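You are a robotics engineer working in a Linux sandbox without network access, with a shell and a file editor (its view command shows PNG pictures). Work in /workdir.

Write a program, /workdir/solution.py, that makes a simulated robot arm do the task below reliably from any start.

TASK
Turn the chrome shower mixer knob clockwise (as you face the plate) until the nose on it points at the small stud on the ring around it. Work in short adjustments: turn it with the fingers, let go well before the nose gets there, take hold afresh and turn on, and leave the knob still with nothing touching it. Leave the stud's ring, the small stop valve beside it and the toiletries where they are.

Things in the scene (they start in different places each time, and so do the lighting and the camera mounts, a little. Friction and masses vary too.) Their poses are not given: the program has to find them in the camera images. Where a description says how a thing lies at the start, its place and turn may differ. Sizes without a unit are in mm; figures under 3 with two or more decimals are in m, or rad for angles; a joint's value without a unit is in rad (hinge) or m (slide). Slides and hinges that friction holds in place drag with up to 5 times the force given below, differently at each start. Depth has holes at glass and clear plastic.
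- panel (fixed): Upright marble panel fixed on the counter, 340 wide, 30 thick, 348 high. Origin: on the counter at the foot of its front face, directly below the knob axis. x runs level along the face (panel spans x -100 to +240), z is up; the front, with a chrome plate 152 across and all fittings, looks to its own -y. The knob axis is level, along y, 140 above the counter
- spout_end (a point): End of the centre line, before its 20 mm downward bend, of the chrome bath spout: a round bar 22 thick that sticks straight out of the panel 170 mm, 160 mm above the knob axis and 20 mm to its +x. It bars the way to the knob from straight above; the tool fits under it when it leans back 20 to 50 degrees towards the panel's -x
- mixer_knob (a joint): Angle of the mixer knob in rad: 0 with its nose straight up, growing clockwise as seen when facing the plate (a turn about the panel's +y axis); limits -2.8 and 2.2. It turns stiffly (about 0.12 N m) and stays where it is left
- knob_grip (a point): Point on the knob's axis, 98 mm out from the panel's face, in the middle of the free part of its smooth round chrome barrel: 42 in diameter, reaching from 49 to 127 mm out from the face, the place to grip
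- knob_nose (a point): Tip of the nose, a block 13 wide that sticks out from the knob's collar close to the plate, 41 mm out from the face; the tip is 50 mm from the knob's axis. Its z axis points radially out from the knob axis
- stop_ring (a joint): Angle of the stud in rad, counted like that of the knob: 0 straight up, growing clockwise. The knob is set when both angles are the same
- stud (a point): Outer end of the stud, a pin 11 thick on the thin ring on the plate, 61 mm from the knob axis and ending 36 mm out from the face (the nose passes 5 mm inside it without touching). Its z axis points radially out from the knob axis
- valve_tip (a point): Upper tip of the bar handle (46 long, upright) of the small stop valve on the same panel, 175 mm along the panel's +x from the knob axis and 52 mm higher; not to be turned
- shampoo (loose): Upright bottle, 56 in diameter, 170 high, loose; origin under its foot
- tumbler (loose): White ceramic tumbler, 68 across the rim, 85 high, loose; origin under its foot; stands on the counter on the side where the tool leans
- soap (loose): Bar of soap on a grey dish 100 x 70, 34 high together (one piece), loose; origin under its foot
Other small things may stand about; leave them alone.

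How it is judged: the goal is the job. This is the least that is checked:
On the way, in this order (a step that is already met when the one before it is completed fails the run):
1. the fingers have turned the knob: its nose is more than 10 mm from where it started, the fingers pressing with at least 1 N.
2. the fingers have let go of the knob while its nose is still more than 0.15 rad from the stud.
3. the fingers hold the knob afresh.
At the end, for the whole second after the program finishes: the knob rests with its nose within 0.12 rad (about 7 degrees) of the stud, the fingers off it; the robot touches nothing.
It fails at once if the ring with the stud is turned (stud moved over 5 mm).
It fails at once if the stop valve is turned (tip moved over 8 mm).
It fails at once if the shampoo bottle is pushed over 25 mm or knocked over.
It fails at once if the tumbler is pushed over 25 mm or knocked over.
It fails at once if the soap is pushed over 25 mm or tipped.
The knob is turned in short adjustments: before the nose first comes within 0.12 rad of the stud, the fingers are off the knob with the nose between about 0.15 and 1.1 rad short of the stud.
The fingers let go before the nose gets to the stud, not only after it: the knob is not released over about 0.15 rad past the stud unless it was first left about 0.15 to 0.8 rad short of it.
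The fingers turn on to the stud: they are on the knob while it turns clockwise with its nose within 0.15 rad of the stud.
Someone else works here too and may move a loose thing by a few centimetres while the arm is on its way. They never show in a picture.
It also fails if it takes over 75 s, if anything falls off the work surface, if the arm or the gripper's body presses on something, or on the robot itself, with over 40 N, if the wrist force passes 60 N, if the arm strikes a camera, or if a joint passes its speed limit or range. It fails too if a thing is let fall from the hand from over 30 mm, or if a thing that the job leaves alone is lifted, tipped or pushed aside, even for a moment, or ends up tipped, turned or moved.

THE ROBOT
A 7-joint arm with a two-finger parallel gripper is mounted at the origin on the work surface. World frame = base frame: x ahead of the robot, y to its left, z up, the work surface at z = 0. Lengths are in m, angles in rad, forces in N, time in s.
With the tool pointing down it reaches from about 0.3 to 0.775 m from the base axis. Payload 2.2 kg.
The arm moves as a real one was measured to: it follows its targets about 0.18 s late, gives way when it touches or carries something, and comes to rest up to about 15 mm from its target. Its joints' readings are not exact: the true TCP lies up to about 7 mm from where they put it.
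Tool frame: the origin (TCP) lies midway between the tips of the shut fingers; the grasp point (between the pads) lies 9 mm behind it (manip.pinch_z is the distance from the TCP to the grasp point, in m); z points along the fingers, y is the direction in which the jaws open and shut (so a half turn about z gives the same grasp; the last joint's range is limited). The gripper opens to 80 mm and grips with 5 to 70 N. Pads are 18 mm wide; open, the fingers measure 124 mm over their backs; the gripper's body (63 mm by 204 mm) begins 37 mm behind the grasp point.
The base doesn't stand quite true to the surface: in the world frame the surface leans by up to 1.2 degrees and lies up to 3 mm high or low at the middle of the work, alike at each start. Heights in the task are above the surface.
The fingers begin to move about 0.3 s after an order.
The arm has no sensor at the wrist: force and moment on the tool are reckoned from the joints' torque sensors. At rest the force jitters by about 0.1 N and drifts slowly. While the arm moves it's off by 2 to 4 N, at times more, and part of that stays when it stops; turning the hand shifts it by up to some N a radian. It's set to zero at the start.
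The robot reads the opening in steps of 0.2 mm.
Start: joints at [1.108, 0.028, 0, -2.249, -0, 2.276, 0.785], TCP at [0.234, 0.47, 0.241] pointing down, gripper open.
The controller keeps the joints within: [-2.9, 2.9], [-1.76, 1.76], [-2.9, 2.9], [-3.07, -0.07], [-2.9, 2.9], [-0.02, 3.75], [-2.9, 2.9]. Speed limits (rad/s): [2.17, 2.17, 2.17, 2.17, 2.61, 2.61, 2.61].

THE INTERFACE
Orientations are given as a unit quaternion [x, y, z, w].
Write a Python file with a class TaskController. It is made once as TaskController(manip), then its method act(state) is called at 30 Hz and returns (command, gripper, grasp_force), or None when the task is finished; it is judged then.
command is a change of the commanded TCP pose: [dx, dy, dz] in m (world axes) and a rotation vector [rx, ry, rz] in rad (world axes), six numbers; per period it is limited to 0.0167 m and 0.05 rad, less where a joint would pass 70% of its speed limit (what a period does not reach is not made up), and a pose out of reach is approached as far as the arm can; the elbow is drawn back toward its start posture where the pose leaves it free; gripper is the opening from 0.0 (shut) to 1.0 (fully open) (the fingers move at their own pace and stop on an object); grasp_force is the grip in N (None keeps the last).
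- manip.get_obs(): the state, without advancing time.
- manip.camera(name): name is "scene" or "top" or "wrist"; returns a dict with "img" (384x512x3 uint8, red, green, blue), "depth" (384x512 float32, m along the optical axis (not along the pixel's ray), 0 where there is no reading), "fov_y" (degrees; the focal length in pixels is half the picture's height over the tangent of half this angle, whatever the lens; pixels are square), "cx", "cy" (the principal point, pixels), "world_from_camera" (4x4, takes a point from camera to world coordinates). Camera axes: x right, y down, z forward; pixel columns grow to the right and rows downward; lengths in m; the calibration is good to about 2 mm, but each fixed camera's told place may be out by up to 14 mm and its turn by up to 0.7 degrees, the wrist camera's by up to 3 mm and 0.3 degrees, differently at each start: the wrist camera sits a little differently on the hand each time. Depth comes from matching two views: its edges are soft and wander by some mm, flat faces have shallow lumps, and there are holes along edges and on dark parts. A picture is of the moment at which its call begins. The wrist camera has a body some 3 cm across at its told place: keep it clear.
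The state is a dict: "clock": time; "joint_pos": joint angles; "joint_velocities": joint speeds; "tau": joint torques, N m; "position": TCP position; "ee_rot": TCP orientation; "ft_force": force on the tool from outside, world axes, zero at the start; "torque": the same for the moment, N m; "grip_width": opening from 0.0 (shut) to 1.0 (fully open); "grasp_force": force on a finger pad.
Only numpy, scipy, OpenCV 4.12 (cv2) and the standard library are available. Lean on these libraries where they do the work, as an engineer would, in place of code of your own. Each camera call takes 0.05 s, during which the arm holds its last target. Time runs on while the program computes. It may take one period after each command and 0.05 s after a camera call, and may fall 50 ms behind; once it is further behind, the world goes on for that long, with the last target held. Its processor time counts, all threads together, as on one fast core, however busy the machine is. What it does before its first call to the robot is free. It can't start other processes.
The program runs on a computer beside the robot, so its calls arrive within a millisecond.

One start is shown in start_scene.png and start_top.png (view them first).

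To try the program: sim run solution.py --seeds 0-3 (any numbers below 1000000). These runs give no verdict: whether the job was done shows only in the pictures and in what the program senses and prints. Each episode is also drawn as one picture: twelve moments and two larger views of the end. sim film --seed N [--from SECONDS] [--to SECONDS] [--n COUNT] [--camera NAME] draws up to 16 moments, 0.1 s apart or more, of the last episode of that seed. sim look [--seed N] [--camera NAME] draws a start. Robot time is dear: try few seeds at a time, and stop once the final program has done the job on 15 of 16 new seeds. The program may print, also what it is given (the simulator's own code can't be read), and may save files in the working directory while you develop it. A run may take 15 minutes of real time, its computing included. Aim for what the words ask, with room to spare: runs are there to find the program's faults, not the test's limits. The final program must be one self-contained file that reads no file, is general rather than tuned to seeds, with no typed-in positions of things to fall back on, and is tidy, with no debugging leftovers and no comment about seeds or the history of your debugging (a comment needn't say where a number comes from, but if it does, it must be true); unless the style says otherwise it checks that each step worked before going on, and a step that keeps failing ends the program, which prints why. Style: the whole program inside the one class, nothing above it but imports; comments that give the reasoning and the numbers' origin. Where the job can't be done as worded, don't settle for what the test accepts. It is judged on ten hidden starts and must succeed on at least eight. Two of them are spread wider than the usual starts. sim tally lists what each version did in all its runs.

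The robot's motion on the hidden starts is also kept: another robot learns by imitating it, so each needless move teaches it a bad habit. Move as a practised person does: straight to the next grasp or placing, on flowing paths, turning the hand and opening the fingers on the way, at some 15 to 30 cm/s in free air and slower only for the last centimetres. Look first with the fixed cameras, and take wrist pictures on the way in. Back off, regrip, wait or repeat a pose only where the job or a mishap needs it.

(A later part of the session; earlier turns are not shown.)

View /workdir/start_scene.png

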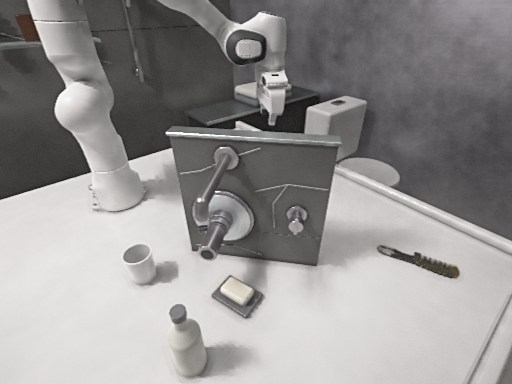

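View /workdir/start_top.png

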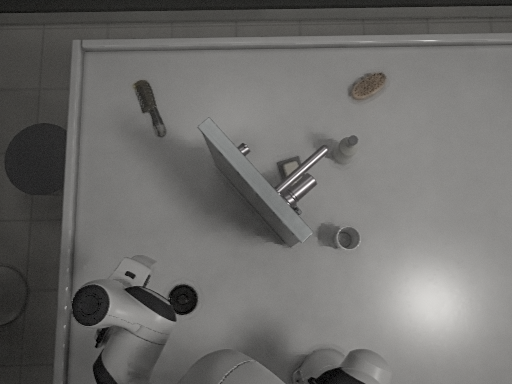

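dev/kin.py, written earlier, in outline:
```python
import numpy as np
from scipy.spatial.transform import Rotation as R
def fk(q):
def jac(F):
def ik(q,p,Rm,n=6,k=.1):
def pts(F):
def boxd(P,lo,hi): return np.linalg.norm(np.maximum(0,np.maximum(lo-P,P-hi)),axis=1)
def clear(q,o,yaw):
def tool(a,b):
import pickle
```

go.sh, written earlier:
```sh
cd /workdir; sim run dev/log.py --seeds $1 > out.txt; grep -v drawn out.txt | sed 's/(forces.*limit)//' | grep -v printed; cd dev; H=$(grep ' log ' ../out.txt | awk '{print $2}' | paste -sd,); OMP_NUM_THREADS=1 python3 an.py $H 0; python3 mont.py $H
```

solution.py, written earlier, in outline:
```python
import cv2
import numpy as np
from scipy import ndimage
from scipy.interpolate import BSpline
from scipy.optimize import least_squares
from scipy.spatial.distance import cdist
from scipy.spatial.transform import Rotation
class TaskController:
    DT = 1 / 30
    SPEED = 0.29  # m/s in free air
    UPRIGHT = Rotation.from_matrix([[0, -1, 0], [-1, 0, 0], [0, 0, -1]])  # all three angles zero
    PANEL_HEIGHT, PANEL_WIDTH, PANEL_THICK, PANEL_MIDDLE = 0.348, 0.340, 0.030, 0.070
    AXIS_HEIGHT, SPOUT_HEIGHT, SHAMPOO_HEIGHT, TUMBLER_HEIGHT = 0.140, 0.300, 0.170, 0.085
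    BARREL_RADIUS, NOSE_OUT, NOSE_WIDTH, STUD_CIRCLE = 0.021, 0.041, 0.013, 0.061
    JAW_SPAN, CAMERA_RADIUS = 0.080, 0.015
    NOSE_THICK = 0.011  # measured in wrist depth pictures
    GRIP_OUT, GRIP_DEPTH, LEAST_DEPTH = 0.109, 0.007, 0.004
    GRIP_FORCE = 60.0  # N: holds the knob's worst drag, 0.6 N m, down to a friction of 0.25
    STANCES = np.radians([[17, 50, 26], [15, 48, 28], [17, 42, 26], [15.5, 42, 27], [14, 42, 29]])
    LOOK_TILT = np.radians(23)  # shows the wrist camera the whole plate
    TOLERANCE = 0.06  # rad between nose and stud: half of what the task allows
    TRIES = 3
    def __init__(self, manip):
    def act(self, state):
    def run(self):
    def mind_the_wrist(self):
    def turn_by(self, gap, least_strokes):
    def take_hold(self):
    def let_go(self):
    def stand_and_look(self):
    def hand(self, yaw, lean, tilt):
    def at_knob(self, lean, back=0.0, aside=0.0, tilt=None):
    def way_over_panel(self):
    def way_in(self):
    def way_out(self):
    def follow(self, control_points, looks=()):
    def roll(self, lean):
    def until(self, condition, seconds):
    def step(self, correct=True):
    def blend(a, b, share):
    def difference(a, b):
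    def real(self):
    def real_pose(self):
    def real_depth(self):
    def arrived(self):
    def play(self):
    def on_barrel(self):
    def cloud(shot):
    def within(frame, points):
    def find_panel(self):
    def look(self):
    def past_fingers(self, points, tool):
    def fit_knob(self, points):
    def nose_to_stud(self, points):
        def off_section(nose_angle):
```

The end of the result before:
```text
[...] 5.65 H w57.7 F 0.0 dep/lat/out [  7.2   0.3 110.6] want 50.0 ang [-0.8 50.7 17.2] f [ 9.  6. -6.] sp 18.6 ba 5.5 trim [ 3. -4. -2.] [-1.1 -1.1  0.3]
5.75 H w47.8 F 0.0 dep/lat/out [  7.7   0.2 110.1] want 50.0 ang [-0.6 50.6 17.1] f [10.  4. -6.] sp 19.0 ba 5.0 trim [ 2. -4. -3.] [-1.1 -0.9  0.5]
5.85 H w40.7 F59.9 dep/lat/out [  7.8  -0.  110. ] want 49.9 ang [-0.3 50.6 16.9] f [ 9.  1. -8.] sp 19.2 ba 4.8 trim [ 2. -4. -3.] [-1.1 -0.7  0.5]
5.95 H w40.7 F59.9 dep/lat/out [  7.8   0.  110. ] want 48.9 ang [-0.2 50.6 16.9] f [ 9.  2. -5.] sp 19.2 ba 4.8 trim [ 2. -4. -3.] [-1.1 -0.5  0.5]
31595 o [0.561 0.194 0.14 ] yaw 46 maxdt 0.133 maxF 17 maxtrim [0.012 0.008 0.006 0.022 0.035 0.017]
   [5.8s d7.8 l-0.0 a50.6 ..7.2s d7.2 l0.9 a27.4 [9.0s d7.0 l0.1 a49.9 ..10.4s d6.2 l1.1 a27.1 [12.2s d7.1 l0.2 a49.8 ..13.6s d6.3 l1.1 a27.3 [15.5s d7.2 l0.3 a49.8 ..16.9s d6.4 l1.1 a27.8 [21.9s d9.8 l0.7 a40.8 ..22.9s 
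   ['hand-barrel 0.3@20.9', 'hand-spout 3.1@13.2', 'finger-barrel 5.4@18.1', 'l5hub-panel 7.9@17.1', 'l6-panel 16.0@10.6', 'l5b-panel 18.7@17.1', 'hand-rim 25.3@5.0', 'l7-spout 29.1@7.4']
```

```bash
cd /workdir/dev && cat > prof.py <<'E'
import sys,time;sys.path.insert(0,'..')
from kin import *
from solution import TaskController as TC
import cProfile,pstats
D=rd('31595');W=[p for p in D['pics'] if p[0]=='wrist']
class M:
    pinch_z=.0088
    def camera(s,n): return s.c
    def get_obs(s): return s.st
m=M();T=TC(m);m.c=D['pics'][0][2];T.seen=T.find_panel();T.pose=T.at_knob(.7)
pr=cProfile.Profile();pr.enable()
for p in W: m.c,m.st=p[2:];T.look()
pr.disable();print(len(W));pstats.Stats(pr).sort_stats('cumtime').print_stats(16)
E
OMP_NUM_THREADS=1 python3 prof.py | cut -c1-150
```

```text
7
         78037 function calls (77796 primitive calls) in 0.844 seconds

   Ordered by: cumulative time
   List reduced from 245 to 16 due to restriction <16>

   ncalls  tottime  percall  cumtime  percall filename:lineno(function)
        7    0.052    0.007    0.844    0.121 /workdir/dev/../solution.py:369(look)
        7    0.051    0.007    0.304    0.043 /workdir/dev/../solution.py:398(fit_knob)
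       63    0.155    0.002    0.155    0.002 /workdir/dev/../solution.py:340(within)
        7    0.104    0.015    0.148    0.021 /workdir/dev/../solution.py:331(cloud)
        7    0.081    0.012    0.135    0.019 /workdir/dev/../solution.py:385(past_fingers)
        7    0.031    0.004    0.088    0.013 /workdir/dev/../solution.py:425(nose_to_stud)
```

```bash
cd /workdir && sim run solution.py --seeds 100-103
```

```text
seed 100: ran (19.03 s)
  peaks (forces smoothed over 0.04 s; joint_speed as a share of its limit): {'wrist_N': 15.22, 'joint_speed': 0.51}
  printed:
    Knob set: the nose is 0.026 rad from the stud.
seed 101: ran (25.7 s)
  peaks (forces smoothed over 0.04 s; joint_speed as a share of its limit): {'wrist_N': 8.04, 'joint_speed': 0.3}
  printed:
    Knob set: the nose is 0.027 rad from the stud.
seed 102: ran (17.63 s)
  peaks (forces smoothed over 0.04 s; joint_speed as a share of its limit): {'wrist_N': 10.82, 'joint_speed': 0.49}
  printed:
    Knob set: the nose is 0.009 rad from the stud.
seed 103: ran (21.2 s)
  peaks (forces smoothed over 0.04 s; joint_speed as a share of its limit): {'wrist_N': 6.87, 'joint_speed': 0.39}
  printed:
    Knob set: the nose is 0.022 rad from the stud.
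seed 100 drawn, picture: /workdir/pics/film_44_100.png
seed 101 drawn, picture: /workdir/pics/film_44_101.png
seed 102 drawn, picture: /workdir/pics/film_44_102.png
seed 103 drawn, picture: /workdir/pics/film_44_103.png
4 run
```

View /workdir/pics/film_44_100.png

View /workdir/pics/film_44_101.png

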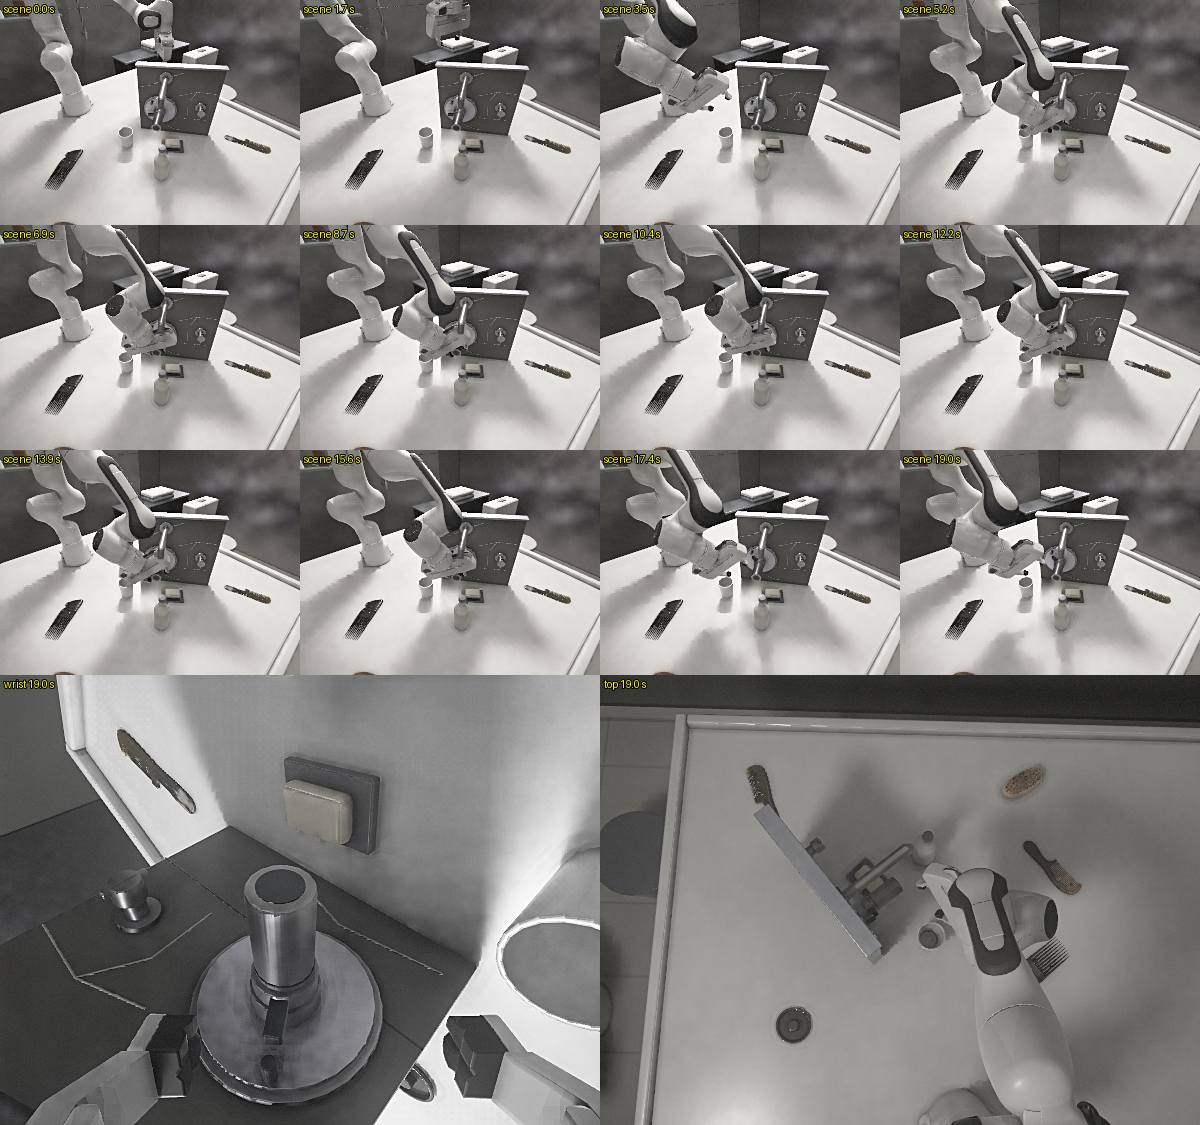

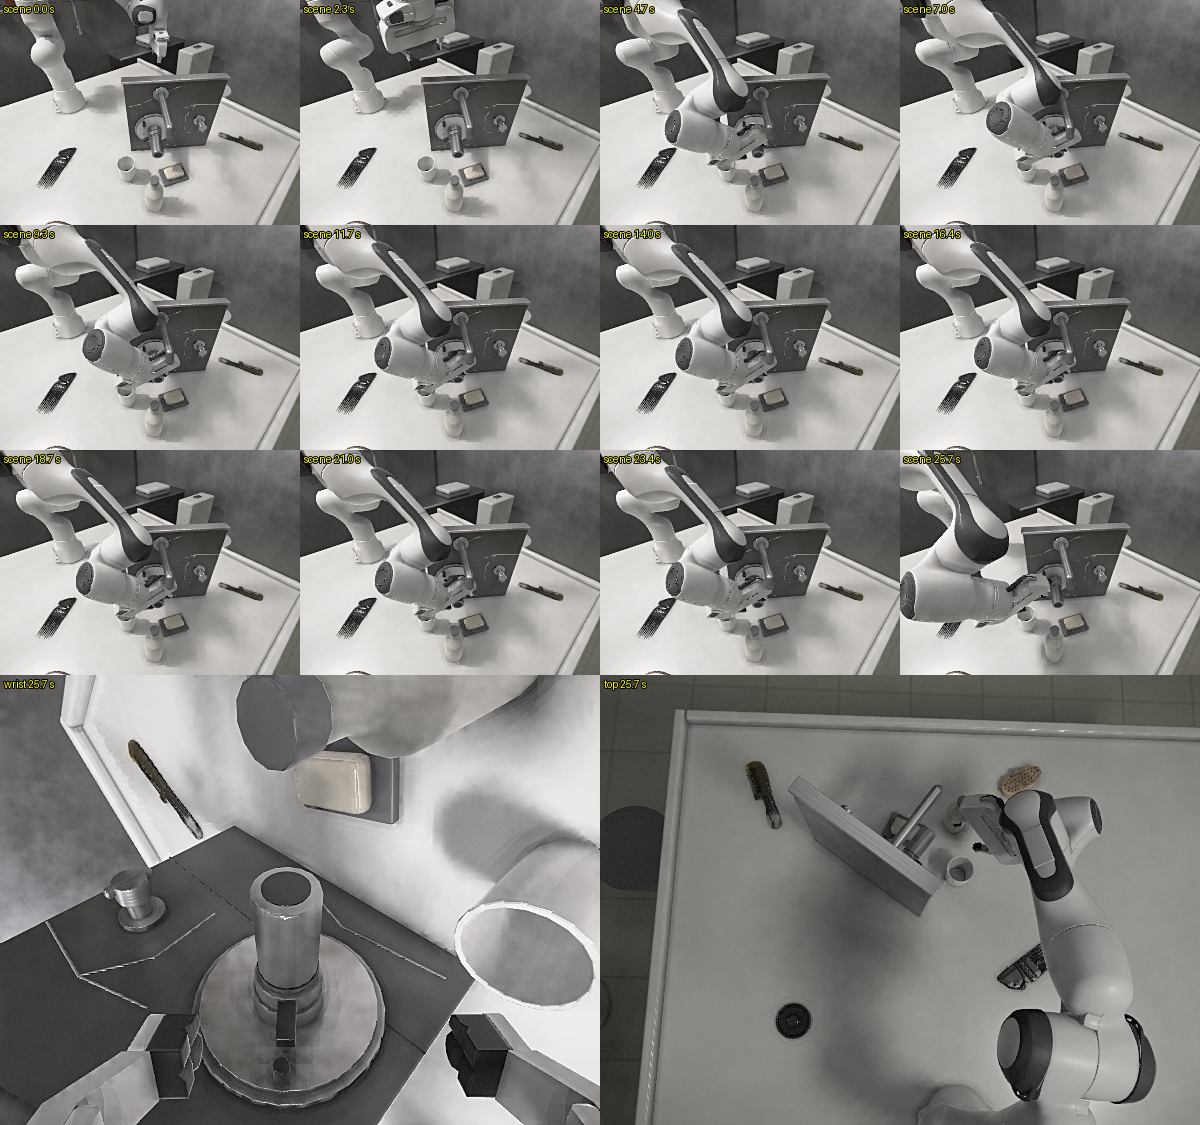

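```bash
cd /workdir && sim run solution.py --seeds 104-107 | sed 's/(forces.*limit)//' | grep -v printed; cat > dev/ends.py <<'E'
import sys,glob,cv2,numpy as np
rows=[]
for s in sys.argv[1:]:
    f=sorted(glob.glob(f'/workdir/pics/film_*_{s}.png'),key=lambda p:int(p.split('_')[1]))[-1];im=cv2.imread(f)
    r=np.hstack([cv2.resize(im[:225,:300],(400,300)),cv2.resize(im[450:675,900:],(400,300)),cv2.resize(im[675:],(800,300))]);cv2.putText(r,s,(5,40),0,.8,(0,255,255),2);rows.append(r)
cv2.imwrite('/workdir/m.png',np.vstack(rows))
E
python3 dev/ends.py 102 103 104 105 106 107
```

```text
seed 104: ran (22.63 s)
  peaks : {'wrist_N': 6.54, 'joint_speed': 0.41}
    Knob set: the nose is 0.020 rad from the stud.
seed 105: ran (22.87 s)
  peaks : {'wrist_N': 7.38, 'joint_speed': 0.39}
    Knob set: the nose is 0.005 rad from the stud.
seed 106: ran (17.63 s)
  peaks : {'wrist_N': 6.7, 'joint_speed': 0.37}
    Knob set: the nose is 0.016 rad from the stud.
seed 107: ran (19.5 s)
  peaks : {'wrist_N': 6.21, 'joint_speed': 0.42}
    Knob set: the nose is 0.008 rad from the stud.
seed 104 drawn, picture: /workdir/pics/film_48_104.png
seed 105 drawn, picture: /workdir/pics/film_48_105.png
seed 106 drawn, picture: /workdir/pics/film_48_106.png
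seed 107 drawn, picture: /workdir/pics/film_48_107.png
4 run
```

View /workdir/m.png

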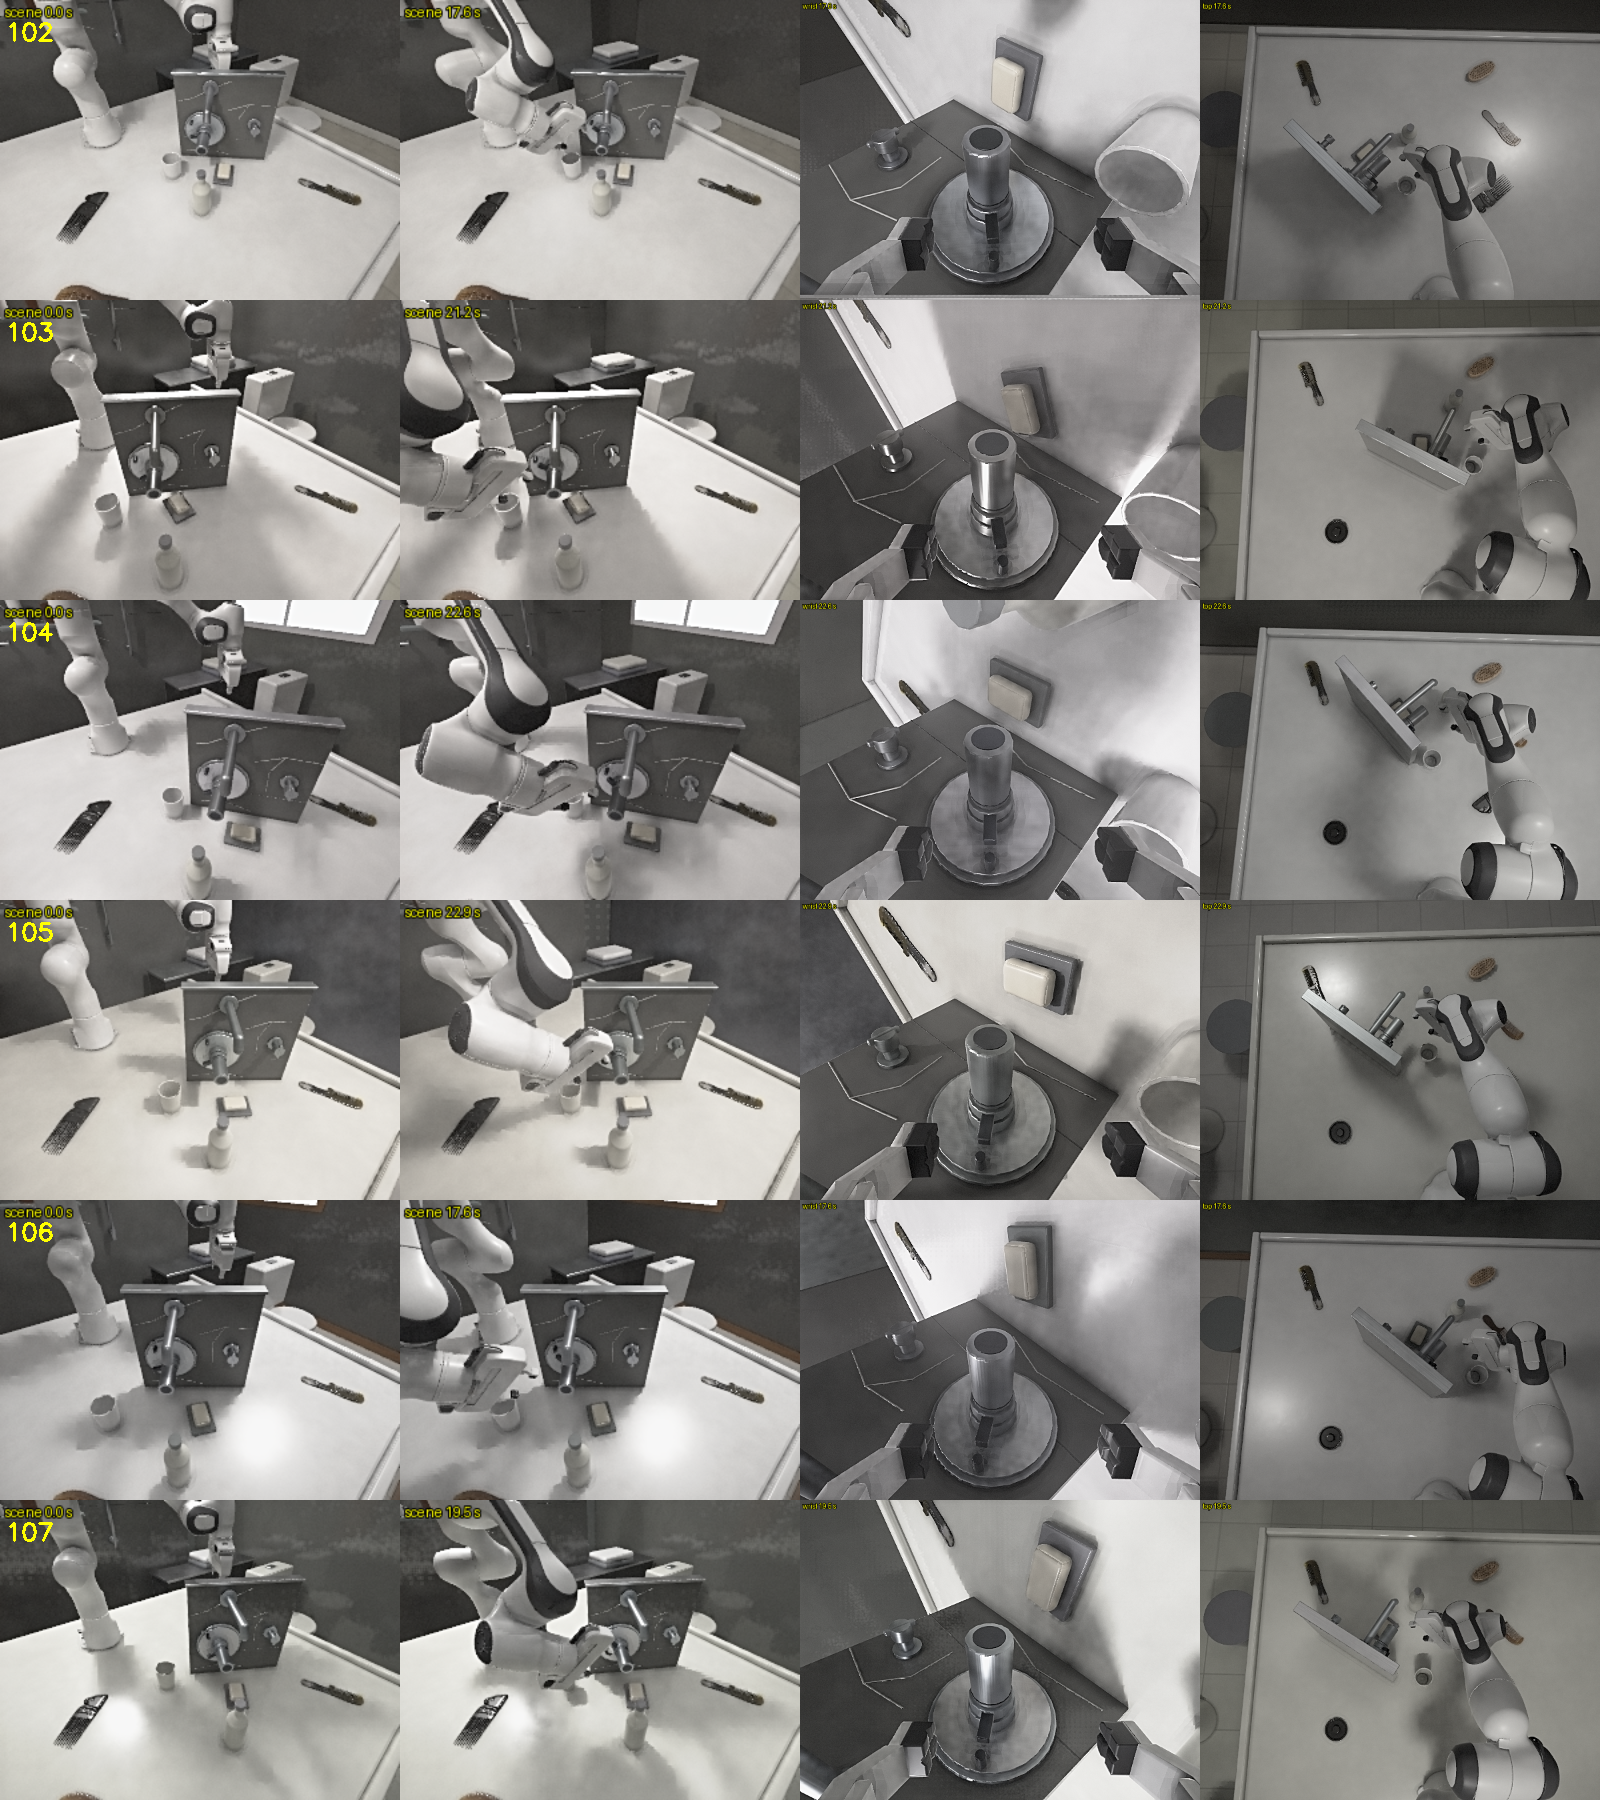

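```bash
cd /workdir && bash dev/go.sh 100
```

```text
seed 100: ran (19.2 s)
  peaks : {'wrist_N': 15.17, 'joint_speed': 0.51}
    log 59545
    look 3.10 None [1.115] 2 [462.8 246.5 137.1]
    look 3.42 None [1.1] 2 [461.  248.1 136.7]
    look 3.63 None [1.101] 2 [459.9 248.9 137.4]
    look 4.05 None [1.095] 2 [459.1 250.9 138.4]
    look 17.80 None [-0.019] 2 [458.9 250.4 138. ]
    Knob set: the nose is 0.019 rad from the stud.
1 run
59545 o [0.459 0.251 0.139] yaw 40 maxdt 0.133 maxF 16 maxtrim [0.013 0.005 0.009 0.018 0.031 0.016]
   [5.8s d8.5 l-0.0 a42.1 ..6.9s d8.1 l1.3 a26.0 [9.0s d7.1 l0.2 a42.0 ..10.1s d6.6 l1.4 a26.2 [11.8s d5.7 l0.2 a41.9 ..12.9s d5.4 l1.4 a26.3 [14.8s d5.4 l0.2 a42.0 ..15.9s d5.1 l1.3 a26.6
   ['hand-barrel 3.0@7.6', 'hand-spout 3.1@15.5', 'finger-barrel 7.5@16.9', 'hand-rim 14.7@7.9', 'l5hub-panel 15.8@10.4', 'l6-panel 20.6@10.4', 'l7-spout 25.1@7.1', 'l5hub-spout 27.3@7.1']
```

```bash
cd /workdir/dev && OMP_NUM_THREADS=1 python3 an.py 59545 3 5 17.5 | cut -c1-170
```

```text
5.10 H w80.0 F 0.0 dep/lat/out [  5.6  -1.8 111.2] want 42.0 ang [ 0.1 41.9 16.9] f [-6.  0. -1.] sp 9.6 ba 7.0 trim [ 5. -6.  0.] [-1.1 -1.4 -0.3]
5.20 H w80.0 F 0.0 dep/lat/out [  6.   -1.5 111.4] want 42.0 ang [ 0.1 41.9 16.9] f [-6.  0. -1.] sp 9.4 ba 6.6 trim [ 5. -5.  0.] [-1.1 -1.4 -0.3]
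5.30 H w80.0 F 0.0 dep/lat/out [  6.4  -1.4 111.4] want 42.0 ang [ 0.  42.  16.9] f [-6.  1.  0.] sp 9.4 ba 6.2 trim [ 5. -5.  0.] [-1.1 -1.4 -0.3]
5.40 H w76.6 F 0.0 dep/lat/out [  6.9  -1.4 110.9] want 42.0 ang [-0. 42. 17.] f [-6.  2.  1.] sp 9.7 ba 5.7 trim [ 5. -4.  1.] [-1.1 -1.4 -0.3]
5.50 H w67.7 F 0.0 dep/lat/out [  7.4  -1.4 110.3] want 42.0 ang [-0. 42. 17.] f [-6.  2.  0.] sp 10.1 ba 5.1 trim [ 5. -4.  1.] [-1.1 -1.4 -0.3]
5.60 H w57.7 F 0.0 dep/lat/out [  7.9  -1.2 109.8] want 42.0 ang [-0. 42. 17.] f [-6.  2.  1.] sp 10.5 ba 4.6 trim [ 5. -4.  1.] [-1.1 -1.4 -0.3]
5.70 H w47.8 F 0.0 dep/lat/out [  8.2  -1.2 109.5] want 42.0 ang [-0.1 42.  17. ] f [-6.  1.  0.] sp 10.7 ba 4.3 trim [ 5. -4.  2.] [-1.1 -1.4 -0.2]
5.80 H w40.7 F60.0 dep/lat/out [  8.5  -0.  109.6] want 41.9 ang [-0.1 42.1 16.9] f [-13.   1.  -5.] sp 10.0 ba 4.2 trim [ 5. -4.  2.] [-1.1 -1.4 -0.2]
5.90 H w40.7 F60.0 dep/lat/out [  8.4   0.1 109.5] want 40.8 ang [-0.1 42.2 17. ] f [-9.  2. -3.] sp 10.0 ba 4.2 trim [ 5. -4.  2.] [-1.1 -1.3 -0.2]
6.00 H w40.7 F60.0 dep/lat/out [  8.5   0.1 109.6] want 38.6 ang [-0.1 42.1 16.9] f [-11.   2.  -5.] sp 10.0 ba 4.2 trim [ 5. -4.  2.] [-1.1 -1.  -0.2]
6.10 H w40.7 F60.0 dep/lat/out [  8.4   0.1 109.6] want 35.7 ang [ 0.2 41.6 16.6] f [-8. -2. -1.] sp 9.9 ba 4.3 trim [ 5. -4.  2.] [-1.1 -0.5 -0.2]
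6.20 H w40.7 F60.0 dep/lat/out [  8.4   0.2 109.7] want 32.6 ang [ 0.3 39.8 16.7] f [-9. -2.  0.] sp 8.6 ba 4.2 trim [ 5. -4.  2.] [-1.1 -0.2 -0.2]
6.30 H w40.7 F60.0 dep/lat/out [  8.3   0.5 109.9] want 29.6 ang [ 0.4 36.8 16.8] f [-7.  0.  1.] sp 6.8 ba 4.2 trim [ 5. -4.  2.] [-1.1 -0.1 -0.2]
6.40 H w40.7 F60.0 dep/lat/out [  8.2   0.7 110. ] want 27.1 ang [ 0.4 33.6 16.9] f [-5. -0.  5.] sp 5.6 ba 4.3 trim [ 5. -4.  2.] [-1.1 -0.2 -0.2]
6.50 H w40.7 F60.0 dep/lat/out [  8.1   1.  110.1] want 25.5 ang [ 0.3 30.6 16.9] f [-6. -3.  5.] sp 4.9 ba 4.4 trim [ 5. -4.  2.] [-1.1 -0.4 -0.2]
6.60   w40.7 F60.0 dep/lat/out [  8.1   1.1 110.2] want 25.2 ang [ 0.3 28.2 16.8] f [-5. -2.  4.] sp 6.1 ba 4.5 trim [ 5. -4.  2.] [-1.1 -0.5 -0.2]
6.70   w40.7 F60.0 dep/lat/out [  8.    1.2 110.2] want 25.2 ang [ 0.3 26.8 16.7] f [-4. -3.  4.] sp 6.6 ba 4.5 trim [ 5. -4.  2.] [-1.1 -0.5 -0.2]
6.80   w40.7 F60.0 dep/lat/out [  8.1   1.3 110.2] want 25.2 ang [ 0.2 26.3 16.5] f [-6.  1. -2.] sp 7.1 ba 4.5 trim [ 5. -4.  2.] [-1.1 -0.4 -0.2]
6.90   w40.7 F60.0 dep/lat/out [  8.1   1.2 110.2] want 25.2 ang [ 0.2 26.1 16.5] f [-7.  1. -2.] sp 7.3 ba 4.5 trim [ 5. -4.  2.] [-1.1 -0.2 -0.2]
7.00   w46.8 F 0.0 dep/lat/out [  8.2   1.1 110.3] want 25.3 ang [ 0.4 25.8 16.3] f [-5. -2. -0.] sp 7.6 ba 4.5 trim [ 5. -3.  2.] [-1.  -0.1 -0.3]
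7.10   w56.3 F 0.0 dep/lat/out [  8.3   1.  110.4] want 26.5 ang [ 0.6 25.6 16.2] f [-4. -1.  0.] sp 8.0 ba 4.4 trim [ 4. -3.  2.] [-0.8 -0.  -0.4]
7.20   w66.2 F 0.0 dep/lat/out [  8.4   1.1 110.6] want 28.7 ang [ 0.5 25.7 16.3] f [-4. -1.  1.] sp 7.7 ba 4.3 trim [ 3. -2.  2.] [-0.6 -0.1 -0.4]
7.30   w76.1 F 0.0 dep/lat/out [  8.5   1.5 111.1] want 31.5 ang [-0.  26.1 16.6] f [-5. -1.  1.] sp 6.4 ba 4.2 trim [ 1. -2.  2.] [-0.5 -0.4 -0.3]
7.40   w79.5 F 0.0 dep/lat/out [  8.8   2.8 111.1] want 34.7 ang [-0.7 28.  17.1] f [-6.  0.  1.] sp 4.8 ba 3.9 trim [-1. -1.  1.] [-0.6 -0.6 -0. ]
7.50   w80.0 F 0.0 dep/lat/out [  9.4   2.3 110.7] want 37.6 ang [-1.1 30.8 17.5] f [-5. -1.  2.] sp 3.7 ba 3.2 trim [-3. -1.  0.] [-0.8 -0.5  0.3]
7.60   w80.0 F 0.0 dep/lat/out [  9.8  -0.3 111. ] want 40.1 ang [-1.1 33.8 17.6] f [-7. -1. -1.] sp 4.4 ba 3.0 trim [-4. -0.  1.] [-1.  -0.4  0.5]
7.70   w80.0 F 0.0 dep/lat/out [  9.8  -3.2 112.1] want 41.7 ang [-0.8 36.4 17.1] f [-5. -1.  2.] sp 7.0 ba 3.5 trim [-4.  1.  2.] [-1.  -0.4  0.7]
7.80   w80.0 F 0.0 dep/lat/out [  9.6  -4.5 112.3] want 42.0 ang [-0.3 38.4 16.7] f [-6.  1.  1.] sp 9.2 ba 3.8 trim [-4.  2.  3.] [-0.8 -0.5  0.8]
7.90   w80.0 F 0.0 dep/lat/out [  9.5  -3.8 111.8] want 42.0 ang [ 0.2 39.8 16.5] f [-5.  2.  0.] sp 10.0 ba 3.5 trim [-4.  3.  4.] [-0.7 -0.7  0.8]
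8.00   w80.0 F 0.0 dep/lat/out [  9.5  -3.  110.9] want 42.0 ang [ 0.5 40.4 16.4] f [-5.  1.  1.] sp 10.5 ba 3.1 trim [-4.  3.  5.] [-0.5 -0.9  0.7]
8.10   w80.0 F 0.0 dep/lat/out [  9.4  -2.  109.9] want 42.0 ang [ 0.7 40.8 16.4] f [-5.  1.  2.] sp 10.7 ba 3.0 trim [-4.  3.  6.] [-0.4 -1.2  0.6]
8.20   w80.0 F 0.0 dep/lat/out [  9.1  -0.6 109.2] want 42.0 ang [ 0.6 41.1 16.5] f [-5.  1.  1.] sp 10.5 ba 3.4 trim [-4.  3.  7.] [-0.3 -1.5  0.5]
8.30 H w80.0 F 0.0 dep/lat/out [  8.7   0.5 109.1] want 42.0 ang [ 0.5 41.4 16.6] f [-4.  1.  2.] sp 9.8 ba 3.8 trim [-5.  3.  7.] [-0.2 -1.6  0.4]
8.40 H w80.0 F 0.0 dep/lat/out [  8.3   0.9 109.5] want 42.0 ang [ 0.3 41.6 16.7] f [-5.  1.  2.] sp 9.2 ba 4.2 trim [-5.  4.  7.] [-0.2 -1.6  0.4]
8.50 H w80.0 F 0.0 dep/lat/out [  7.9   0.7 109.8] want 42.0 ang [ 0.2 41.8 16.8] f [-5.  1.  2.] sp 9.1 ba 4.6 trim [-6.  4.  7.] [-0.1 -1.7  0.4]
8.60 H w76.6 F 0.0 dep/lat/out [  7.6   0.2 109.8] want 42.0 ang [ 0.1 41.9 16.9] f [-5.  0.  2.] sp 9.3 ba 4.9 trim [-6.  4.  7.] [-0.1 -1.7  0.4]
8.70 H w67.7 F 0.0 dep/lat/out [  7.5  -0.1 109.6] want 42.0 ang [ 0.1 41.9 16.9] f [-6. -0.  2.] sp 9.6 ba 5.0 trim [-6.  4.  7.] [-0.1 -1.7  0.4]
8.80 H w57.7 F 0.0 dep/lat/out [  7.4  -0.1 109.2] want 42.0 ang [ 0.1 41.9 17. ] f [-5.  1.  2.] sp 9.9 ba 4.9 trim [-6.  4.  7.] [-0.1 -1.7  0.3]
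8.90 H w47.8 F 0.0 dep/lat/out [  7.2   0.1 108.9] want 42.0 ang [ 0.1 42.  17. ] f [-5.  1.  2.] sp 10.0 ba 4.9 trim [-6.  4.  7.] [-0.1 -1.7  0.3]
9.00 H w41.0 F60.0 dep/lat/out [  7.1   0.2 108.8] want 41.9 ang [ 0. 42. 17.] f [-4. -0.  4.] sp 10.0 ba 4.9 trim [-6.  4.  7.] [-0.1 -1.7  0.3]
9.10 H w41.0 F60.0 dep/lat/out [  7.1   0.2 108.8] want 40.8 ang [ 0. 42. 17.] f [-4.  0.  5.] sp 10.0 ba 4.9 trim [-6.  4.  7.] [-0.1 -1.7  0.3]
9.20 H w41.0 F60.0 dep/lat/out [  7.1   0.2 108.8] want 38.6 ang [ 0. 42. 17.] f [-3.  0.  5.] sp 10.0 ba 4.9 trim [-6.  4.  7.] [-0.1 -1.4  0.3]
9.30 H w41.0 F60.0 dep/lat/out [  7.1   0.1 108.8] want 35.7 ang [ 0.2 41.8 17. ] f [-1. -3.  8.] sp 9.8 ba 5.0 trim [-6.  4.  7.] [-0.1 -0.8  0.3]
9.40 H w41.0 F60.0 dep/lat/out [  7.    0.3 108.9] want 32.6 ang [ 0.3 40.3 17.3] f [ 2. -3. 16.] sp 8.5 ba 5.1 trim [-6.  4.  7.] [-0.1 -0.3  0.3]
9.50 H w41.0 F60.0 dep/lat/out [  7.    0.5 108.9] want 29.6 ang [ 0.4 37.5 17.5] f [ 2. -3. 15.] sp 6.7 ba 5.1 trim [-6.  4.  7.] [-0.1 -0.   0.3]
9.60 H w41.0 F60.0 dep/lat/out [  6.9   0.8 109. ] want 27.1 ang [ 0.4 34.  17.4] f [ 1. -3. 11.] sp 5.5 ba 5.1 trim [-6.  4.  7.] [-0.1 -0.   0.3]
9.70 H w41.0 F60.0 dep/lat/out [  6.8   1.  109.1] want 25.6 ang [ 0.4 30.9 17.3] f [ 2. -3. 12.] sp 4.1 ba 5.3 trim [-6.  4.  7.] [-0.1 -0.2  0.3]
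9.80   w41.0 F60.0 dep/lat/out [  6.8   1.2 109.2] want 25.3 ang [ 0.3 28.5 17.1] f [ 1. -5. 13.] sp 4.8 ba 5.4 trim [-6.  4.  7.] [-0.1 -0.3  0.3]
9.90   w41.0 F60.0 dep/lat/out [  6.7   1.3 109.2] want 25.3 ang [ 0.3 27.1 16.9] f [ 1. -5. 12.] sp 6.3 ba 5.4 trim [-6.  4.  7.] [-0.1 -0.2  0.3]
10.00   w41.0 F60.0 dep/lat/out [  6.7   1.3 109.3] want 25.3 ang [ 0.2 26.5 16.9] f [ 0. -5. 12.] sp 6.8 ba 5.4 trim [-6.  4.  7.] [-0.1 -0.   0.3]
10.10   w41.0 F60.0 dep/lat/out [  6.7   1.3 109.3] want 25.3 ang [ 0.2 26.3 16.8] f [ 0. -5. 12.] sp 6.8 ba 5.5 trim [-6.  4.  7.] [-0.1  0.2  0.3]
10.20   w47.0 F 0.0 dep/lat/out [  6.4   1.3 109.3] want 25.4 ang [ 0.4 26.  16.7] f [-6.  1.  2.] sp 7.1 ba 5.8 trim [-6.  4.  7.] [-0.1  0.4  0.3]
10.30   w56.5 F 0.0 dep/lat/out [  6.2   1.2 109.4] want 26.5 ang [ 0.6 25.7 16.6] f [-7.  1.  1.] sp 7.4 ba 6.0 trim [-6.  4.  6.] [0.1 0.5 0.1]
10.40   w66.4 F 0.0 dep/lat/out [  6.5   0.3 109.2] want 28.7 ang [ 0.5 25.6 16.6] f [-8.  1.  1.] sp 7.7 ba 5.7 trim [-7.  4.  6.] [0.2 0.3 0. ]
10.50   w76.1 F 0.0 dep/lat/out [  6.9  -1.4 108. ] want 31.6 ang [-0.  25.8 17.1] f [-5. -1. -0.] sp 8.1 ba 4.8 trim [-7.  4.  6.] [ 0.1 -0.2  0.1]
10.60   w79.5 F 0.0 dep/lat/out [  7.   -2.  106.4] want 34.7 ang [-0.7 27.6 17.9] f [-7. -2. -1.] sp 7.1 ba 4.3 trim [-7.  3.  6.] [-0.3 -0.5  0.2]
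10.70   w80.0 F 0.0 dep/lat/out [  7.   -2.5 106.2] want 37.7 ang [-1.1 30.5 18.3] f [-4. -2.  1.] sp 7.0 ba 4.3 trim [-8.  2.  5.] [-0.7 -0.6  0.4]
10.80   w80.0 F 0.0 dep/lat/out [  6.6  -3.5 107.5] want 40.1 ang [-1.2 33.6 18.3] f [-6.  1.  2.] sp 7.1 ba 4.8 trim [-8.  2.  5.] [-1.  -0.5  0.6]
10.90   w80.0 F 0.0 dep/lat/out [  6.   -4.4 109.6] want 41.7 ang [-0.9 36.4 17.6] f [-9.  1.  2.] sp 8.1 ba 6.2 trim [-7.  2.  5.] [-1.1 -0.4  0.8]
11.00 H w80.0 F 0.0 dep/lat/out [  5.5  -4.4 110.9] want 42.0 ang [-0.4 38.5 16.9] f [-8. -0.  1.] sp 8.8 ba 7.1 trim [-6.  3.  6.] [-0.9 -0.5  0.9]
11.10 H w80.0 F 0.0 dep/lat/out [  5.4  -3.4 110.6] want 42.0 ang [ 0.2 39.9 16.5] f [-7.  0.  2.] sp 9.7 ba 7.2 trim [-5.  4.  6.] [-0.7 -0.6  0.9]
11.20 H w80.0 F 0.0 dep/lat/out [  5.6  -2.6 109.6] want 42.0 ang [ 0.6 40.5 16.4] f [-6. -2.  2.] sp 10.5 ba 6.6 trim [-4.  4.  6.] [-0.6 -0.9  0.7]
11.30 H w80.0 F 0.0 dep/lat/out [  5.8  -2.  108.4] want 42.0 ang [ 0.7 40.8 16.4] f [-5.  0.  2.] sp 10.8 ba 6.0 trim [-4.  3.  6.] [-0.4 -1.2  0.6]
11.40 H w74.0 F 0.0 dep/lat/out [  5.9  -1.5 107.6] want 42.0 ang [ 0.7 41.  16.5] f [-4. -0.  2.] sp 10.8 ba 5.7 trim [-3.  3.  6.] [-0.3 -1.4  0.5]
11.50 H w64.3 F 0.0 dep/lat/out [  6.   -1.3 107.5] want 42.0 ang [ 0.5 41.3 16.6] f [-4. -1.  3.] sp 10.9 ba 5.7 trim [-3.  2.  6.] [-0.3 -1.6  0.4]
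11.60 H w54.6 F 0.0 dep/lat/out [  5.9  -1.1 107.6] want 42.0 ang [ 0.4 41.5 16.8] f [-4. -0.  3.] sp 11.0 ba 5.8 trim [-2.  2.  6.] [-0.2 -1.7  0.4]
11.70 H w44.6 F 0.0 dep/lat/out [  5.8  -1.  107.8] want 42.0 ang [ 0.3 41.7 16.8] f [-5.  1.  3.] sp 11.2 ba 5.9 trim [-2.  1.  6.] [-0.2 -1.8  0.3]
11.80 H w41.0 F60.0 dep/lat/out [  5.8   0.2 107.9] want 41.6 ang [ 0.2 41.9 17. ] f [-4.  0.  6.] sp 10.3 ba 6.0 trim [-2.  1.  6.] [-0.2 -1.7  0.3]
11.90 H w41.0 F60.0 dep/lat/out [  5.8   0.2 107.9] want 40.0 ang [ 0.2 41.9 17. ] f [-4.  1.  6.] sp 10.3 ba 6.0 trim [-2.  1.  6.] [-0.2 -1.6  0.3]
12.00 H w41.0 F60.0 dep/lat/out [  5.8   0.2 107.9] want 37.4 ang [ 0.2 41.9 17. ] f [-4.  0.  5.] sp 10.3 ba 6.0 trim [-2.  1.  6.] [-0.2 -1.3  0.3]
12.10 H w41.0 F60.0 dep/lat/out [  5.7   0.3 107.9] want 34.2 ang [ 0.3 41.3 17.1] f [-0.  0. 11.] sp 9.5 ba 6.0 trim [-2.  1.  6.] [-0.2 -0.7  0.3]
12.20 H w41.0 F60.0 dep/lat/out [  5.7   0.4 108. ] want 31.0 ang [ 0.4 39.2 17.5] f [-1. -1. 10.] sp 6.8 ba 5.9 trim [-2.  1.  6.] [-0.2 -0.2  0.3]
12.30 H w41.0 F60.1 dep/lat/out [  5.7   0.7 108.1] want 28.2 ang [ 0.5 35.8 17.6] f [-6. -1.  3.] sp 5.5 ba 5.9 trim [-2.  1.  6.] [-0.2 -0.1  0.3]
12.40 H w41.0 F60.1 dep/lat/out [  5.6   0.9 108.2] want 26.1 ang [ 0.5 32.4 17.6] f [-5. -2.  2.] sp 4.1 ba 5.9 trim [-2.  1.  6.] [-0.2 -0.2  0.3]
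12.50 H w41.0 F60.1 dep/lat/out [  5.6   1.1 108.2] want 25.3 ang [ 0.5 29.5 17.5] f [-4. -0.  4.] sp 3.2 ba 6.0 trim [-2.  1.  6.] [-0.2 -0.3  0.3]
12.60   w41.0 F60.0 dep/lat/out [  5.5   1.3 108.3] want 25.3 ang [ 0.4 27.5 17.3] f [-4. -2.  4.] sp 4.6 ba 6.1 trim [-2.  1.  6.] [-0.2 -0.4  0.3]
12.70   w41.0 F60.0 dep/lat/out [  5.4   1.3 108.3] want 25.3 ang [ 0.3 26.7 17.2] f [-4. -3.  6.] sp 5.7 ba 6.2 trim [-2.  1.  6.] [-0.2 -0.3  0.3]
12.80   w41.0 F60.0 dep/lat/out [  5.4   1.3 108.3] want 25.3 ang [ 0.3 26.5 17.2] f [-3. -3.  7.] sp 6.0 ba 6.3 trim [-2.  1.  6.] [-0.2 -0.   0.3]
12.90   w44.4 F 0.0 dep/lat/out [  5.4   1.3 108.4] want 25.3 ang [ 0.4 26.2 17.1] f [-7.  0.  2.] sp 6.2 ba 6.4 trim [-2.  1.  6.] [-0.2  0.2  0.3]
13.00   w53.3 F 0.0 dep/lat/out [  5.4   1.  108.4] want 26.1 ang [ 0.6 25.9 16.9] f [-6.  0.  2.] sp 6.7 ba 6.4 trim [-2.  1.  5.] [-0.2  0.3  0.1]
13.10   w63.3 F 0.0 dep/lat/out [  5.4   1.  108.4] want 28.2 ang [ 0.6 25.8 16.9] f [-7.  0.  0.] sp 6.8 ba 6.4 trim [-2.  1.  5.] [-0.2  0.3 -0.1]
13.20   w73.2 F 0.0 dep/lat/out [  5.3   0.9 108.7] want 31.0 ang [ 0.3 25.9 17.1] f [-6.  1.  0.] sp 6.6 ba 6.5 trim [-3.  1.  4.] [-0.2 -0.  -0.1]
13.30   w79.0 F 0.0 dep/lat/out [  5.5   1.3 108.5] want 34.2 ang [-0.5 27.4 17.6] f [-7.  0.  2.] sp 4.7 ba 6.3 trim [-4.  1.  2.] [-0.4 -0.3  0.1]
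13.40   w79.8 F 0.0 dep/lat/out [  5.8   0.6 108. ] want 37.4 ang [-1.1 30.2 17.9] f [-6.  2. -1.] sp 3.9 ba 5.9 trim [-5.  0.  1.] [-0.7 -0.4  0.3]
13.50   w80.0 F 0.0 dep/lat/out [  5.9  -1.3 108.2] want 40.0 ang [-1.2 33.3 18.1] f [-7.  0.  3.] sp 5.4 ba 5.8 trim [-6.  0.  1.] [-1.  -0.2  0.5]
13.60   w80.0 F 0.0 dep/lat/out [  5.4  -3.3 109.7] want 41.6 ang [-1.  36.2 17.5] f [-5.  1.  3.] sp 7.2 ba 6.8 trim [-5.  1.  1.] [-1.1 -0.2  0.7]
13.70   w80.0 F 0.0 dep/lat/out [  4.9  -4.  111.1] want 42.0 ang [-0.4 38.4 16.8] f [-7. -1.  2.] sp 8.3 ba 7.8 trim [-4.  2.  1.] [-0.9 -0.2  0.9]
13.80   w80.0 F 0.0 dep/lat/out [  4.6  -3.3 111.1] want 42.0 ang [ 0.1 39.8 16.4] f [-4. -1.  1.] sp 9.2 ba 8.0 trim [-3.  2.  1.] [-0.7 -0.3  0.9]
13.90   w80.0 F 0.0 dep/lat/out [  4.8  -2.6 110. ] want 42.0 ang [ 0.6 40.5 16.3] f [-3. -1.  1.] sp 10.1 ba 7.5 trim [-2.  2.  1.] [-0.5 -0.6  0.8]
14.00 H w80.0 F 0.0 dep/lat/out [  5.   -1.9 108.7] want 42.0 ang [ 0.8 40.7 16.3] f [-5.  0.  1.] sp 10.5 ba 6.8 trim [-1.  2.  1.] [-0.4 -0.9  0.7]
14.10 H w80.0 F 0.0 dep/lat/out [  5.2  -1.4 107.8] want 42.0 ang [ 0.7 41.  16.5] f [-4. -1.  1.] sp 10.5 ba 6.5 trim [-0.  1.  0.] [-0.3 -1.1  0.5]
14.20 H w80.0 F 0.0 dep/lat/out [  5.2  -1.  107.4] want 42.0 ang [ 0.6 41.3 16.6] f [-6.  0.  0.] sp 10.5 ba 6.4 trim [0. 1. 0.] [-0.2 -1.3  0.5]
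14.30 H w80.0 F 0.0 dep/lat/out [  5.3  -0.7 107. ] want 42.0 ang [ 0.4 41.5 16.7] f [-6.  2.  0.] sp 10.5 ba 6.3 trim [ 1.  0. -0.] [-0.1 -1.4  0.4]
14.40 H w74.0 F 0.0 dep/lat/out [  5.3  -0.6 106.9] want 42.0 ang [ 0.3 41.6 16.8] f [-6.  2. -0.] sp 10.6 ba 6.2 trim [ 1. -0. -0.] [-0.1 -1.5  0.3]
14.50 H w64.3 F 0.0 dep/lat/out [  5.3  -0.5 107. ] want 42.0 ang [ 0.3 41.7 16.9] f [-6.  2. -0.] sp 10.7 ba 6.3 trim [ 2. -1. -1.] [-0.1 -1.6  0.3]
14.60 H w54.6 F 0.0 dep/lat/out [  5.3  -0.5 107.1] want 42.0 ang [ 0.2 41.8 16.9] f [-6.  2. -0.] sp 10.8 ba 6.3 trim [ 2. -2. -1.] [-0.1 -1.6  0.3]
14.70 H w44.6 F 0.0 dep/lat/out [  5.3  -0.6 107.1] want 42.0 ang [ 0.2 41.8 16.9] f [-6.  2. -0.] sp 10.9 ba 6.3 trim [ 3. -2. -1.] [-0.1 -1.6  0.2]
14.80 H w41.0 F60.0 dep/lat/out [  5.4   0.2 107.1] want 41.7 ang [ 0.1 42.  17.1] f [-11.   1.  -3.] sp 10.5 ba 6.2 trim [ 3. -2. -1.] [-0.1 -1.6  0.2]
14.90 H w41.0 F60.0 dep/lat/out [  5.4   0.2 107.1] want 40.0 ang [ 0.1 42.  17.1] f [-10.   2.  -3.] sp 10.5 ba 6.2 trim [ 3. -2. -1.] [-0.1 -1.5  0.2]
15.00 H w41.0 F60.0 dep/lat/out [  5.4   0.2 107.1] want 37.5 ang [ 0.1 42.  17.1] f [-10.   1.  -2.] sp 10.5 ba 6.2 trim [ 3. -2. -1.] [-0.1 -1.1  0.2]
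15.10 H w41.0 F60.0 dep/lat/out [  5.3   0.2 107.2] want 34.4 ang [ 0.3 41.4 17.3] f [-8.  1.  5.] sp 9.6 ba 6.2 trim [ 3. -2. -1.] [-0.1 -0.5  0.2]
15.20 H w41.0 F60.0 dep/lat/out [  5.3   0.4 107.3] want 31.3 ang [ 0.4 39.4 17.7] f [-6. -0.  3.] sp 7.0 ba 6.1 trim [ 3. -2. -1.] [-0.1 -0.   0.2]
15.30 H w41.0 F60.0 dep/lat/out [  5.4   0.6 107.4] want 28.5 ang [ 0.4 36.1 18. ] f [-10.  -1.  -2.] sp 5.7 ba 5.9 trim [ 3. -2. -1.] [-0.1  0.1  0.2]
15.40 H w41.0 F60.0 dep/lat/out [  5.3   0.9 107.4] want 26.6 ang [ 0.4 32.7 18.1] f [-11.  -1.  -2.] sp 4.2 ba 6.0 trim [ 3. -2. -1.] [-0.1  0.   0.2]
15.50 H w41.0 F60.0 dep/lat/out [  5.2   1.1 107.5] want 25.8 ang [ 0.4 29.8 18. ] f [-9. -2. -5.] sp 3.1 ba 6.1 trim [ 3. -2. -1.] [-0.1 -0.1  0.2]
15.60   w41.0 F60.0 dep/lat/out [  5.2   1.2 107.6] want 25.8 ang [ 0.3 27.9 17.7] f [-9.  0. -6.] sp 4.2 ba 6.2 trim [ 3. -2. -1.] [-0.1 -0.2  0.2]
15.70   w41.0 F60.0 dep/lat/out [  5.2   1.3 107.6] want 25.8 ang [ 0.3 27.1 17.6] f [-9. -0. -5.] sp 5.0 ba 6.3 trim [ 3. -2. -1.] [-0.1 -0.1  0.2]
15.80   w41.0 F60.0 dep/lat/out [  5.1   1.3 107.6] want 25.8 ang [ 0.2 26.9 17.6] f [-8. -1. -3.] sp 5.3 ba 6.3 trim [ 3. -2. -1.] [-0.1  0.2  0.2]
15.90   w41.0 F60.0 dep/lat/out [  5.1   1.3 107.6] want 25.8 ang [ 0.2 26.7 17.6] f [-8. -3. -2.] sp 5.6 ba 6.3 trim [ 3. -2. -1.] [-0.1  0.4  0.2]
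16.00   w47.3 F 0.0 dep/lat/out [  5.2   0.8 107.9] want 26.0 ang [ 0.4 26.4 17.4] f [-5. -0.  1.] sp 6.2 ba 6.3 trim [ 3. -2. -1.] [-0.1  0.5  0.2]
16.10   w56.7 F 0.0 dep/lat/out [  5.5   0.3 108. ] want 27.7 ang [ 0.5 26.1 17.4] f [-5.  0.  0.] sp 6.9 ba 6.1 trim [ 3. -2. -1.] [-0.2  0.5 -0.1]
16.20   w66.7 F 0.0 dep/lat/out [  5.8   0.1 108.5] want 30.6 ang [ 0.5 26.1 17.3] f [-6. -0.  1.] sp 6.9 ba 6.0 trim [ 3. -2. -2.] [-0.2  0.2 -0.2]
16.30   w76.4 F 0.0 dep/lat/out [  6.3   1.2 109.1] want 33.5 ang [-0.2 27.  17.3] f [-7. -1.  1.] sp 5.9 ba 5.7 trim [ 2. -2. -2.] [-0.3 -0.2 -0.1]
16.40   w79.5 F 0.0 dep/lat/out [  7.3   2.7 109.1] want 36.4 ang [-0.9 29.6 17.7] f [-6. -1.  0.] sp 4.1 ba 4.7 trim [ 0. -2. -3.] [-0.5 -0.3  0.2]
16.50   w80.0 F 0.0 dep/lat/out [  8.2   1.8 109.8] want 38.8 ang [-1.2 32.6 17.9] f [-5. -2.  1.] sp 3.6 ba 4.2 trim [-2. -2. -3.] [-0.8 -0.2  0.4]
16.60   w80.0 F 0.0 dep/lat/out [  7.7  -1.9 112.7] want 40.3 ang [-1.1 35.2 17.6] f [-6. -2.  3.] sp 4.2 ba 5.6 trim [-3. -1. -2.] [-0.9 -0.2  0.6]
16.70   w80.0 F 0.0 dep/lat/out [  6.1  -6.8 116.6] want 41.1 ang [-0.6 37.  17. ] f [-5. -1.  2.] sp 5.2 ba 8.2 trim [-4.  1.  2.] [-0.8 -0.3  0.8]
16.80   w80.0 F 0.0 dep/lat/out [  1.4 -10.5 119.7] want 41.6 ang [-0.1 38.3 16.8] f [-6. -1.  1.] sp 7.1 ba 13.5 trim [-5.  3.  5.] [-0.7 -0.6  0.8]
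16.90   w80.0 F 0.0 dep/lat/out [ -8.1 -11.5 122.3] want 41.8 ang [ 0.2 39.4 16.9] f [-7. -0.  3.] sp 7.6 ba 23.4 trim [-6.  4.  8.] [-0.7 -0.9  0.7]
17.00   w80.0 F 0.0 dep/lat/out [-22.1 -10.1 125.4] want 41.9 ang [ 0.1 40.5 17.3] f [-5. -0.  2.] sp 6.4 ba 37.7 trim [-8.  5.  9.] [-0.6 -1.   0.8]
17.10   w80.0 F 0.0 dep/lat/out [-39.1  -8.4 130.1] want 42.0 ang [-0.2 41.6 17.9] f [-6. -1.  3.] sp 6.5 ba 55.2 trim [-9.  7.  8.] [-0.6 -0.8  0.9]
17.20   w80.0 F 0.0 dep/lat/out [-56.6  -9.  135.8] want 42.0 ang [ 0.6 42.5 18. ] f [-5. -0.  1.] sp 7.9 ba 73.5 trim [-10.   8.   5.] [-0.3 -0.5  0.8]
17.30   w80.0 F 0.0 dep/lat/out [-71.4 -11.7 141.1] want 42.0 ang [ 1.4 42.9 18.3] f [-6. -1.  2.] sp 16.4 ba 89.2 trim [-9.  9.  3.] [ 0.  -0.1  0.5]
17.40   w80.0 F 0.0 dep/lat/out [-81.8 -15.4 144.5] want 42.0 ang [ 1.5 42.9 19.2] f [-5. -0.  2.] sp 25.1 ba 100.0 trim [-7. 10.  2.] [0.3 0.2 0.3]
59545 o [0.459 0.251 0.139] yaw 40 maxdt 0.133 maxF 16 maxtrim [0.013 0.005 0.009 0.018 0.031 0.016]
   [5.8s d8.5 l-0.0 a42.1 ..6.9s d8.1 l1.3 a26.0 [9.0s d7.1 l0.2 a42.0 ..10.1s d6.6 l1.4 a26.2 [11.8s d5.7 l0.2 a41.9 ..12.9s d5.4 l1.4 a26.3 [14.8s d5.4 l0.2 a42.0 ..15.
   ['hand-barrel 3.0@7.6', 'hand-spout 3.1@15.5', 'finger-barrel 7.5@16.9', 'hand-rim 14.7@7.9', 'l5hub-panel 15.8@10.4', 'l6-panel 20.6@10.4', 'l7-spout 25.1@7.1', 'l5hu
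```

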